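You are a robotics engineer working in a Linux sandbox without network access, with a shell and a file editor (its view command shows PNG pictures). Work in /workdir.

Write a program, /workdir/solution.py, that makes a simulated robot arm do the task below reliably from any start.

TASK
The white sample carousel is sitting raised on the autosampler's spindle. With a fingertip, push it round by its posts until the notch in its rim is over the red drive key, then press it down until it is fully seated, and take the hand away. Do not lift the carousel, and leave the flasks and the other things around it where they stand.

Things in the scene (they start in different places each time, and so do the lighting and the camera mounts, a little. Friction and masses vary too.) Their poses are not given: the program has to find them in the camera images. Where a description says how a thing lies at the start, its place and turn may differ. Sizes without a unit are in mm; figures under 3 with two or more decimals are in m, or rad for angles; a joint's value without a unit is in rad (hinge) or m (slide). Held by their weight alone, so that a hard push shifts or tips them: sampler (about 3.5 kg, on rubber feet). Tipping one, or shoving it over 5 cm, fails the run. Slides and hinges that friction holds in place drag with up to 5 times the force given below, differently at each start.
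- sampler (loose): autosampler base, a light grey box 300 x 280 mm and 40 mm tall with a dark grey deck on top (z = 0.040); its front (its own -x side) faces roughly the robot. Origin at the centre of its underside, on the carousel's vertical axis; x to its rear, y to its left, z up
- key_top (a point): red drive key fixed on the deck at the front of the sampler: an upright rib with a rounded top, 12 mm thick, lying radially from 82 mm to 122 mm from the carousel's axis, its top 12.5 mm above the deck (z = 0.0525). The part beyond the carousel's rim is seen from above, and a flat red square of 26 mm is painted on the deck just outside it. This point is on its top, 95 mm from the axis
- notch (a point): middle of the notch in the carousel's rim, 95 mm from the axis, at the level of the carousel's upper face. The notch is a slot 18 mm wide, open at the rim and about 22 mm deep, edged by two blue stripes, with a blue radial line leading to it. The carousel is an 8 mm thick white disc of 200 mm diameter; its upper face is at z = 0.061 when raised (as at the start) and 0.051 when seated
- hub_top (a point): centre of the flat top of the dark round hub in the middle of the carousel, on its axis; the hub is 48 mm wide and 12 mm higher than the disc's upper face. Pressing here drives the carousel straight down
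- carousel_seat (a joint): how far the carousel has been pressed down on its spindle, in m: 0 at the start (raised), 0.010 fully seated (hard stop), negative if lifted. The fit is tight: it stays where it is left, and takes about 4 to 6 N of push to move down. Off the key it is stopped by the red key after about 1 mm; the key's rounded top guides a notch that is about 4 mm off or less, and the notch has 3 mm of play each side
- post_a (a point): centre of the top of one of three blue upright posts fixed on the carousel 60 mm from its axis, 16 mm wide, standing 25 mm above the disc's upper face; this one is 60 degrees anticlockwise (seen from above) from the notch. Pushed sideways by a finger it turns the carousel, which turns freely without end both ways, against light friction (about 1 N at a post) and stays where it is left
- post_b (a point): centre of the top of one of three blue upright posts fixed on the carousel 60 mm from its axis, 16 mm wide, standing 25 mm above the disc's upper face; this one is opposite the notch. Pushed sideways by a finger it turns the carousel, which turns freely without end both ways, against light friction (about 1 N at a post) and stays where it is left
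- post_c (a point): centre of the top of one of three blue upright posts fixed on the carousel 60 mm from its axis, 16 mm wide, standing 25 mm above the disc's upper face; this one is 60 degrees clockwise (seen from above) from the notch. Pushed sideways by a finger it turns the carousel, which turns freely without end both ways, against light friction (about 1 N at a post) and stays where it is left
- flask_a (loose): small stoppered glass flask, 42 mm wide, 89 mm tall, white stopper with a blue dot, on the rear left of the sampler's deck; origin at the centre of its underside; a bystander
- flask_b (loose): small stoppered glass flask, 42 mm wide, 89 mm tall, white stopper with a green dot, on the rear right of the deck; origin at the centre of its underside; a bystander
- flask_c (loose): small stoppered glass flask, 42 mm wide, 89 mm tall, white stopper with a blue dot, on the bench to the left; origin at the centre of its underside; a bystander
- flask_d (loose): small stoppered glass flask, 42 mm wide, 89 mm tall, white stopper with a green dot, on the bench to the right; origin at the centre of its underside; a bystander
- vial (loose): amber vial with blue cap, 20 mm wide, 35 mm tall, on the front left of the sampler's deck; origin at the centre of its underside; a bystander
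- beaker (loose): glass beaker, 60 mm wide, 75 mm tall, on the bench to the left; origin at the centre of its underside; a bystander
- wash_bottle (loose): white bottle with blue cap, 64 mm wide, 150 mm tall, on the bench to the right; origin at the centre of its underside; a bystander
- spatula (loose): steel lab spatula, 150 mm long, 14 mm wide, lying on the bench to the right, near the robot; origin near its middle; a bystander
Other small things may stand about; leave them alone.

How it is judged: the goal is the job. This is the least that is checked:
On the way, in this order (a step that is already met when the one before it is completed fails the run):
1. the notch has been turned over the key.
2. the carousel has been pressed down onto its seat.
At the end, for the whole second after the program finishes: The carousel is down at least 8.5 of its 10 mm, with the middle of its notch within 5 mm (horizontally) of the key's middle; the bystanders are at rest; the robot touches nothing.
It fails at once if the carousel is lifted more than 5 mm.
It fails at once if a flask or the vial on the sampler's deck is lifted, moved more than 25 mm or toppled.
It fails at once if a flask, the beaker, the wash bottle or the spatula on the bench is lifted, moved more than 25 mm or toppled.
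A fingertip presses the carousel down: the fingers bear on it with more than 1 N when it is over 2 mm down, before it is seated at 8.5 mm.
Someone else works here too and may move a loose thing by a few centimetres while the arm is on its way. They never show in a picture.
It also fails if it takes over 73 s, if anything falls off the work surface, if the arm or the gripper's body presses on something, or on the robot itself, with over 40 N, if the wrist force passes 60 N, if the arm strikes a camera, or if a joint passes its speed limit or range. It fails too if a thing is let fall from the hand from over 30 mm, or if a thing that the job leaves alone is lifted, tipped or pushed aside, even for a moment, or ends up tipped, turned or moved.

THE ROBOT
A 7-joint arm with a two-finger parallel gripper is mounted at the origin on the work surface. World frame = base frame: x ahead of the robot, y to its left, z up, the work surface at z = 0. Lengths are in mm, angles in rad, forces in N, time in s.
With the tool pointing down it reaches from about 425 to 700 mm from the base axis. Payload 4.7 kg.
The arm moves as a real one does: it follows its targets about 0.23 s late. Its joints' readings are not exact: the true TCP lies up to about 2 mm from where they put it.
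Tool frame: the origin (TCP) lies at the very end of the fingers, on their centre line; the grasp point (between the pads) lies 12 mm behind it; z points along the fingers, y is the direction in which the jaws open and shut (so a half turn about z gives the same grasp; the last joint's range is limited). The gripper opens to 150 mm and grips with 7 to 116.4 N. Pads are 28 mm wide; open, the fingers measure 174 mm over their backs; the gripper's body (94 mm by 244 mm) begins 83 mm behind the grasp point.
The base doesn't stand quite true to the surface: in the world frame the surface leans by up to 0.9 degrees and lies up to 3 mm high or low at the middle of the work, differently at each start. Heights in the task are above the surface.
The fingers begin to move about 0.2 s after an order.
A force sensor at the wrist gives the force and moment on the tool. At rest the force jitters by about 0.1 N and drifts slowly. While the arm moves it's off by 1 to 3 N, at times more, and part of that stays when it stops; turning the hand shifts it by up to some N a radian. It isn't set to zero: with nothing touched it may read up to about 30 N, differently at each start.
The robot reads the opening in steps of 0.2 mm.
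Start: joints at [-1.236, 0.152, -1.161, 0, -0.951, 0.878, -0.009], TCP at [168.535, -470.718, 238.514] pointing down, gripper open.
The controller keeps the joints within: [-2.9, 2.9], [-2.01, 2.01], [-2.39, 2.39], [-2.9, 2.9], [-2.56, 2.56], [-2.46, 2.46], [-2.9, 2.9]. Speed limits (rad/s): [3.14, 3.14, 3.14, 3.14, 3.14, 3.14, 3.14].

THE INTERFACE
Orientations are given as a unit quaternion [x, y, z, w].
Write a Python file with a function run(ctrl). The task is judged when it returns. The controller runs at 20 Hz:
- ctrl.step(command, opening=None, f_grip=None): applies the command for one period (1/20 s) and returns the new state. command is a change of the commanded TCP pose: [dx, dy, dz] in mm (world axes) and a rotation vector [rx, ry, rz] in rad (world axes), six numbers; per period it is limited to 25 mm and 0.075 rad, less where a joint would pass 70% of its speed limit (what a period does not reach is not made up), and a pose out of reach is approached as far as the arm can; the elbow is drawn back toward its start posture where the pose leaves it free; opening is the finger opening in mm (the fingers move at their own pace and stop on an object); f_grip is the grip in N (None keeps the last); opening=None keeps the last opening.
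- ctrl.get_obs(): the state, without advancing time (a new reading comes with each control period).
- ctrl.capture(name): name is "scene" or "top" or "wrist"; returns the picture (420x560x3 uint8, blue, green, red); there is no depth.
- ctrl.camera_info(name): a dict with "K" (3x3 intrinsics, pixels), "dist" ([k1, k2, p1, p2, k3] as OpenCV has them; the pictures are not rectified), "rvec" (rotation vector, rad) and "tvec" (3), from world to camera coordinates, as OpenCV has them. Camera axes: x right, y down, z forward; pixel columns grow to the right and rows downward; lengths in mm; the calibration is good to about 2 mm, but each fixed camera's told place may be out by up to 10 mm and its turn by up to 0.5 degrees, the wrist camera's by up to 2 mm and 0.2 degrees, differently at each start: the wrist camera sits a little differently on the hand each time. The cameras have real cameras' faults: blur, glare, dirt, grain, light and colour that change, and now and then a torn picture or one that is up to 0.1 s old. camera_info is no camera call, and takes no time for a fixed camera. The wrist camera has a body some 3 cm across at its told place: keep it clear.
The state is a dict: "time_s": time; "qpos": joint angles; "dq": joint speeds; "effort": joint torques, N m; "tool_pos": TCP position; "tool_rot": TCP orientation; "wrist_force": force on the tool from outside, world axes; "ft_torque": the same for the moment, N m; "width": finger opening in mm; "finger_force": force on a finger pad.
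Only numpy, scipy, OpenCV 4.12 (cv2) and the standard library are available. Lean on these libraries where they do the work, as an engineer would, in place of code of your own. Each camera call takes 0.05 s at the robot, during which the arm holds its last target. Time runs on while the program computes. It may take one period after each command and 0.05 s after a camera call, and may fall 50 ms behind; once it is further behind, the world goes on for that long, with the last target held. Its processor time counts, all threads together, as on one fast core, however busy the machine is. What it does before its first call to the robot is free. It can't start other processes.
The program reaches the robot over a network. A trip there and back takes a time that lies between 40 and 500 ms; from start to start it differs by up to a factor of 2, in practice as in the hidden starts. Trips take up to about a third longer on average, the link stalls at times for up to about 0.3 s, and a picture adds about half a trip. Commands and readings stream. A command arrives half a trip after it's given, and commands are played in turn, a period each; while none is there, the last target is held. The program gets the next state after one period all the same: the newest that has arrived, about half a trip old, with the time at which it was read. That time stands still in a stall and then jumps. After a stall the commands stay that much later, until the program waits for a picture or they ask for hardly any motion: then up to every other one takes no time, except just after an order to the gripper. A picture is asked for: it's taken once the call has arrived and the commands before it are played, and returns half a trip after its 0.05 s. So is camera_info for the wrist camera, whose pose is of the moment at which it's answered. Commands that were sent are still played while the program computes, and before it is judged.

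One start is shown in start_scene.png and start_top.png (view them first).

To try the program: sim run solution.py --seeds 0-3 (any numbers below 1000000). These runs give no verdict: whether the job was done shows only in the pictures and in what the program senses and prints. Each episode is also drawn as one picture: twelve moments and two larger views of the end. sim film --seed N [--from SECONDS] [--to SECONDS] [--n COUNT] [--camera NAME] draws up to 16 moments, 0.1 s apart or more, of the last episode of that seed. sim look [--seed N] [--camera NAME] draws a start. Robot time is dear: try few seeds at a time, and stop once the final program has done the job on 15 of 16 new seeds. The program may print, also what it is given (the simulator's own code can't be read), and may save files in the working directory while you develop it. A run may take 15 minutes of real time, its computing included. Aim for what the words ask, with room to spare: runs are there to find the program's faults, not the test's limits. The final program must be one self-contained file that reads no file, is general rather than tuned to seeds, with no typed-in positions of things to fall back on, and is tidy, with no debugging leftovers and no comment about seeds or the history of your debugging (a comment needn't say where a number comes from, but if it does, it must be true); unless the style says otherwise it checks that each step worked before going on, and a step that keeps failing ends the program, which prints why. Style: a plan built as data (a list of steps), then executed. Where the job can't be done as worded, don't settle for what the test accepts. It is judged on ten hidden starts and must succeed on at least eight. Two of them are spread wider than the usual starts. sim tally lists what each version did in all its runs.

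View /workdir/start_scene.png

View /workdir/start_top.png

```bash
cd /workdir; ls -la; sim --help; nproc; python3 -c "import cv2,scipy;print(cv2.__version__,scipy.__version__)"
```

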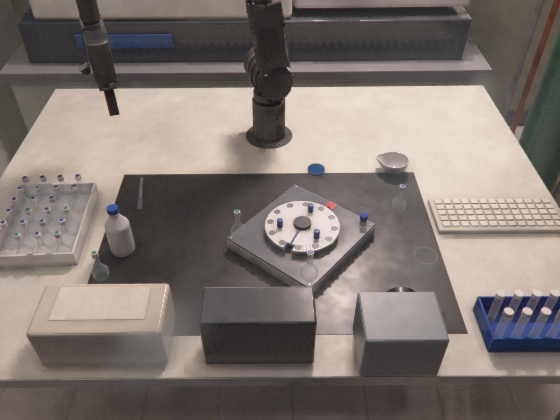

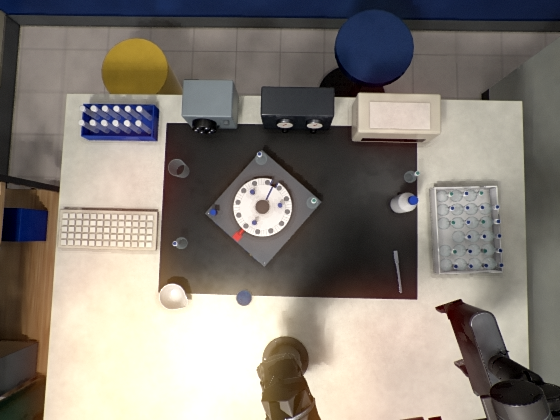

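```text
total 620
drwxr-xr-x  3 agent agent   4096 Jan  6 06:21 .
drwxr-xr-x 23 root  root    4096 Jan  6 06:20 ..
drwxr-xr-x  2 agent agent   4096 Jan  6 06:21 pics
-rw-r--r--  1 agent agent 317041 Jan  1  1970 start_scene.png
-rw-r--r--  1 agent agent 300039 Jan  1  1970 start_top.png
usage: sim [-h] {run,look,film,tally} ...

positional arguments:
  {run,look,film,tally}

options:
  -h, --help            show this help message and exit
4
4.12.0 1.16.1
```

```bash
cd /workdir; for c in run look film tally; do sim $c --help; done; ls pics; sim look --seed 1 --camera wrist; sim look --seed 1 --camera top; sim look --seed 2; sim tally
```

```text
usage: sim run [-h] [--seeds SEEDS] [--film] program

positional arguments:
  program

options:
  -h, --help     show this help message and exit
  --seeds SEEDS
  --film
usage: sim look [-h] [--seed SEED] [--camera CAMERA]

options:
  -h, --help       show this help message and exit
  --seed SEED
  --camera CAMERA
usage: sim film [-h] [--seed SEED] [--from START] [--to STOP] [--n N]
                [--camera CAMERA]

options:
  -h, --help       show this help message and exit
  --seed SEED
  --from START
  --to STOP
  --n N
  --camera CAMERA
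usage: sim tally [-h] [program]

positional arguments:
  program

options:
  -h, --help  show this help message and exit
picture: /workdir/pics/look_1.png
picture: /workdir/pics/look_2.png
picture: /workdir/pics/look_3.png
no runs yet
```

View /workdir/pics/look_1.png

View /workdir/pics/look_2.png

View /workdir/pics/look_3.png

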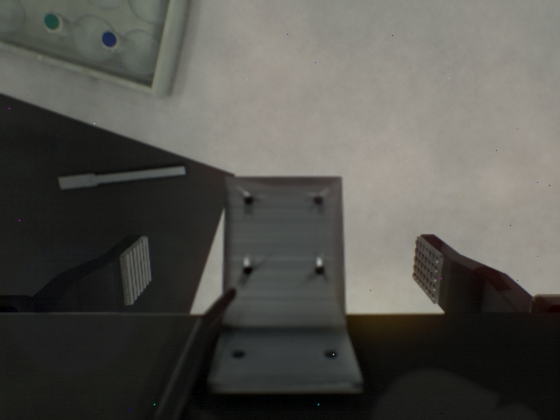

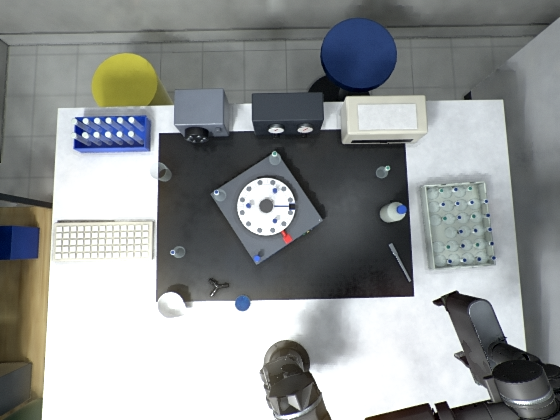

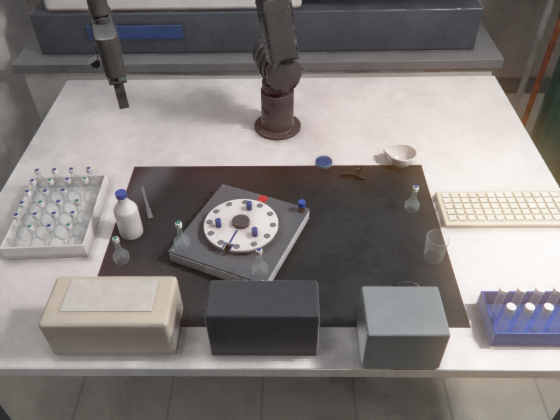

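```bash
cd /workdir; mkdir -p dev; cat > dev/p1.py <<'E'
import numpy as np, cv2, pickle
from scipy.spatial.transform import Rotation as R
np.set_printoptions(precision=3,suppress=True)
def run(ctrl):
    o=ctrl.get_obs(); print(o)
    D={}
    for n in ['top','scene','wrist']:
        i=ctrl.camera_info(n); D[n]=(ctrl.capture(n),i); print(n,i)
        Rm=R.from_rotvec(np.ravel(i['rvec'])).as_matrix(); c=-Rm.T@np.ravel(i['tvec']); print('pos',c,'\n',Rm.T)
    Rt=R.from_quat(o['tool_rot']).as_matrix()
    print('tool',Rt,'\ncam in tool',Rt.T@(c-o['tool_pos']),'\n',Rt.T@Rm.T)
    for k in range(40):
        o=ctrl.step([0]*6,opening=0)
        if k%4==0: print(o['time_s'],o['width'],o['tool_pos'],o['wrist_force'])
    D['w2']=(ctrl.capture('wrist'),ctrl.camera_info('wrist'))
    cv2.imwrite('/workdir/dev/w2.png',D['w2'][0])
    pickle.dump(D,open('/workdir/dev/p1.pkl','wb'))
E
sim run dev/p1.py --seeds 1
```

```text
seed 1: ran (4.12 s)
  peaks (forces smoothed over 0.04 s; joint_speed as a share of its limit): {'wrist_N': 4.64, 'joint_speed': 0.02}
  printed:
    {'time_s': 0.0, 'qpos': array([-1.242,  0.159, -1.172,  0.004, -0.956,  0.874, -0.009]), 'dq': array([-0.006, -0.016,  0.018, -0.004,  0.01 ,  0.044,  0.001]), 'effort': array([  0.362, -28.461,  22.832,  -0.812,   2.818,   0.169,   0.006]), 'tool_pos': array([ 166.172, -466.508,  229.439]), 'tool_rot': array([ 0.578,  0.816,  0.008, -0.007]), 'wrist_force': array([  2.207, -13.443,  -6.179]), 'ft_torque': array([-0.165, -0.023, -0.024]), 'finger_force': 0.0, 'width': 149.984}
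    top {'K': array([[343.359,   0.   , 282.204],
           [  0.   , 342.921, 209.518],
           [  0.   ,   0.   ,   1.   ]]), 'dist': array([-0.054,  0.061, -0.001, -0.   , -0.021]), 'rvec': array([ 2.151, -2.194,  0.096]), 'tvec': array([  27.819,  530.985, 1191.422])}
    pos [ 419.6     14.036 1235.291] 
     [[-0.02  -0.996  0.092]
     [-1.     0.02   0.003]
     [-0.004 -0.092 -0.996]]
    scene {'K': array([[532.175,   0.   , 272.5  ],
           [  0.   , 532.175, 216.938],
           [  0.   ,   0.   ,   1.   ]]), 'dist': array([0.015, 0.   , 0.   , 0.   , 0.   ]), 'rvec': array([ 1.725,  1.718, -0.757]), 'tvec': array([ -27.195, -302.958, 1842.923])}
    pos [1573.114    6.161 1007.055] 
     [[ 0.008  0.669 -0.744]
     [ 1.     0.001  0.012]
     [ 0.008 -0.744 -0.669]]
    wrist {'K': array([[378.77 ,   0.   , 279.5  ],
           [  0.   , 377.813, 209.5  ],
           [  0.   ,   0.   ,   1.   ]]), 'dist': array([-0.058,  0.055,  0.   ,  0.   ,  0.   ]), 'rvec': array([-0.523,  3.033,  0.394]), 'tvec': array([  3.585, 446.608, 563.975])}
    pos [ 193.901 -541.781  431.757] 
     [[-0.942 -0.324 -0.081]
     [-0.334  0.911  0.241]
     [-0.005  0.254 -0.967]]
    tool [[-0.333  0.943 -0.002]
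     [ 0.943  0.333  0.02 ]
     [ 0.02   0.004 -1.   ]] 
    cam in tool [ -76.19     1.996 -203.859] 
     [[-0.002  0.972  0.235]
     [-1.    -0.002 -0.   ]
     [ 0.    -0.235  0.972]]
    0.5583 149.984 [ 166.444 -467.059  230.283] [  3.059 -13.387  -2.515]
    0.7583 149.984 [ 166.401 -466.896  229.986] [  2.466 -13.266  -4.233]
    0.9583 120.772 [ 166.467 -467.197  230.525] [  2.786 -13.667  -2.312]
    1.1583 76.95400000000001 [ 166.457 -467.054  230.288] [  2.416 -13.899  -3.026]
    1.3583 33.135999999999996 [ 166.39  -466.994  230.156] [  2.79  -13.657  -3.39 ]
    1.5583 1.308 [ 166.484 -467.108  230.366] [  2.628 -13.874  -2.454]
    1.7583 0.43600000000000005 [ 166.428 -467.037  230.249] [  2.606 -13.843  -2.935]
    1.95 0.43600000000000005 [ 166.411 -467.021  230.23 ] [  2.887 -13.705  -3.085]
    2.15 0.43600000000000005 [ 166.462 -467.068  230.304] [  2.74  -13.805  -2.729]
    2.3583 0.43600000000000005 [ 166.444 -467.061  230.259] [  2.819 -13.864  -2.851]
seed 1 drawn, picture: /workdir/pics/film_1_1.png
1 run
```

View /workdir/dev/w2.png

View /workdir/pics/film_1_1.png

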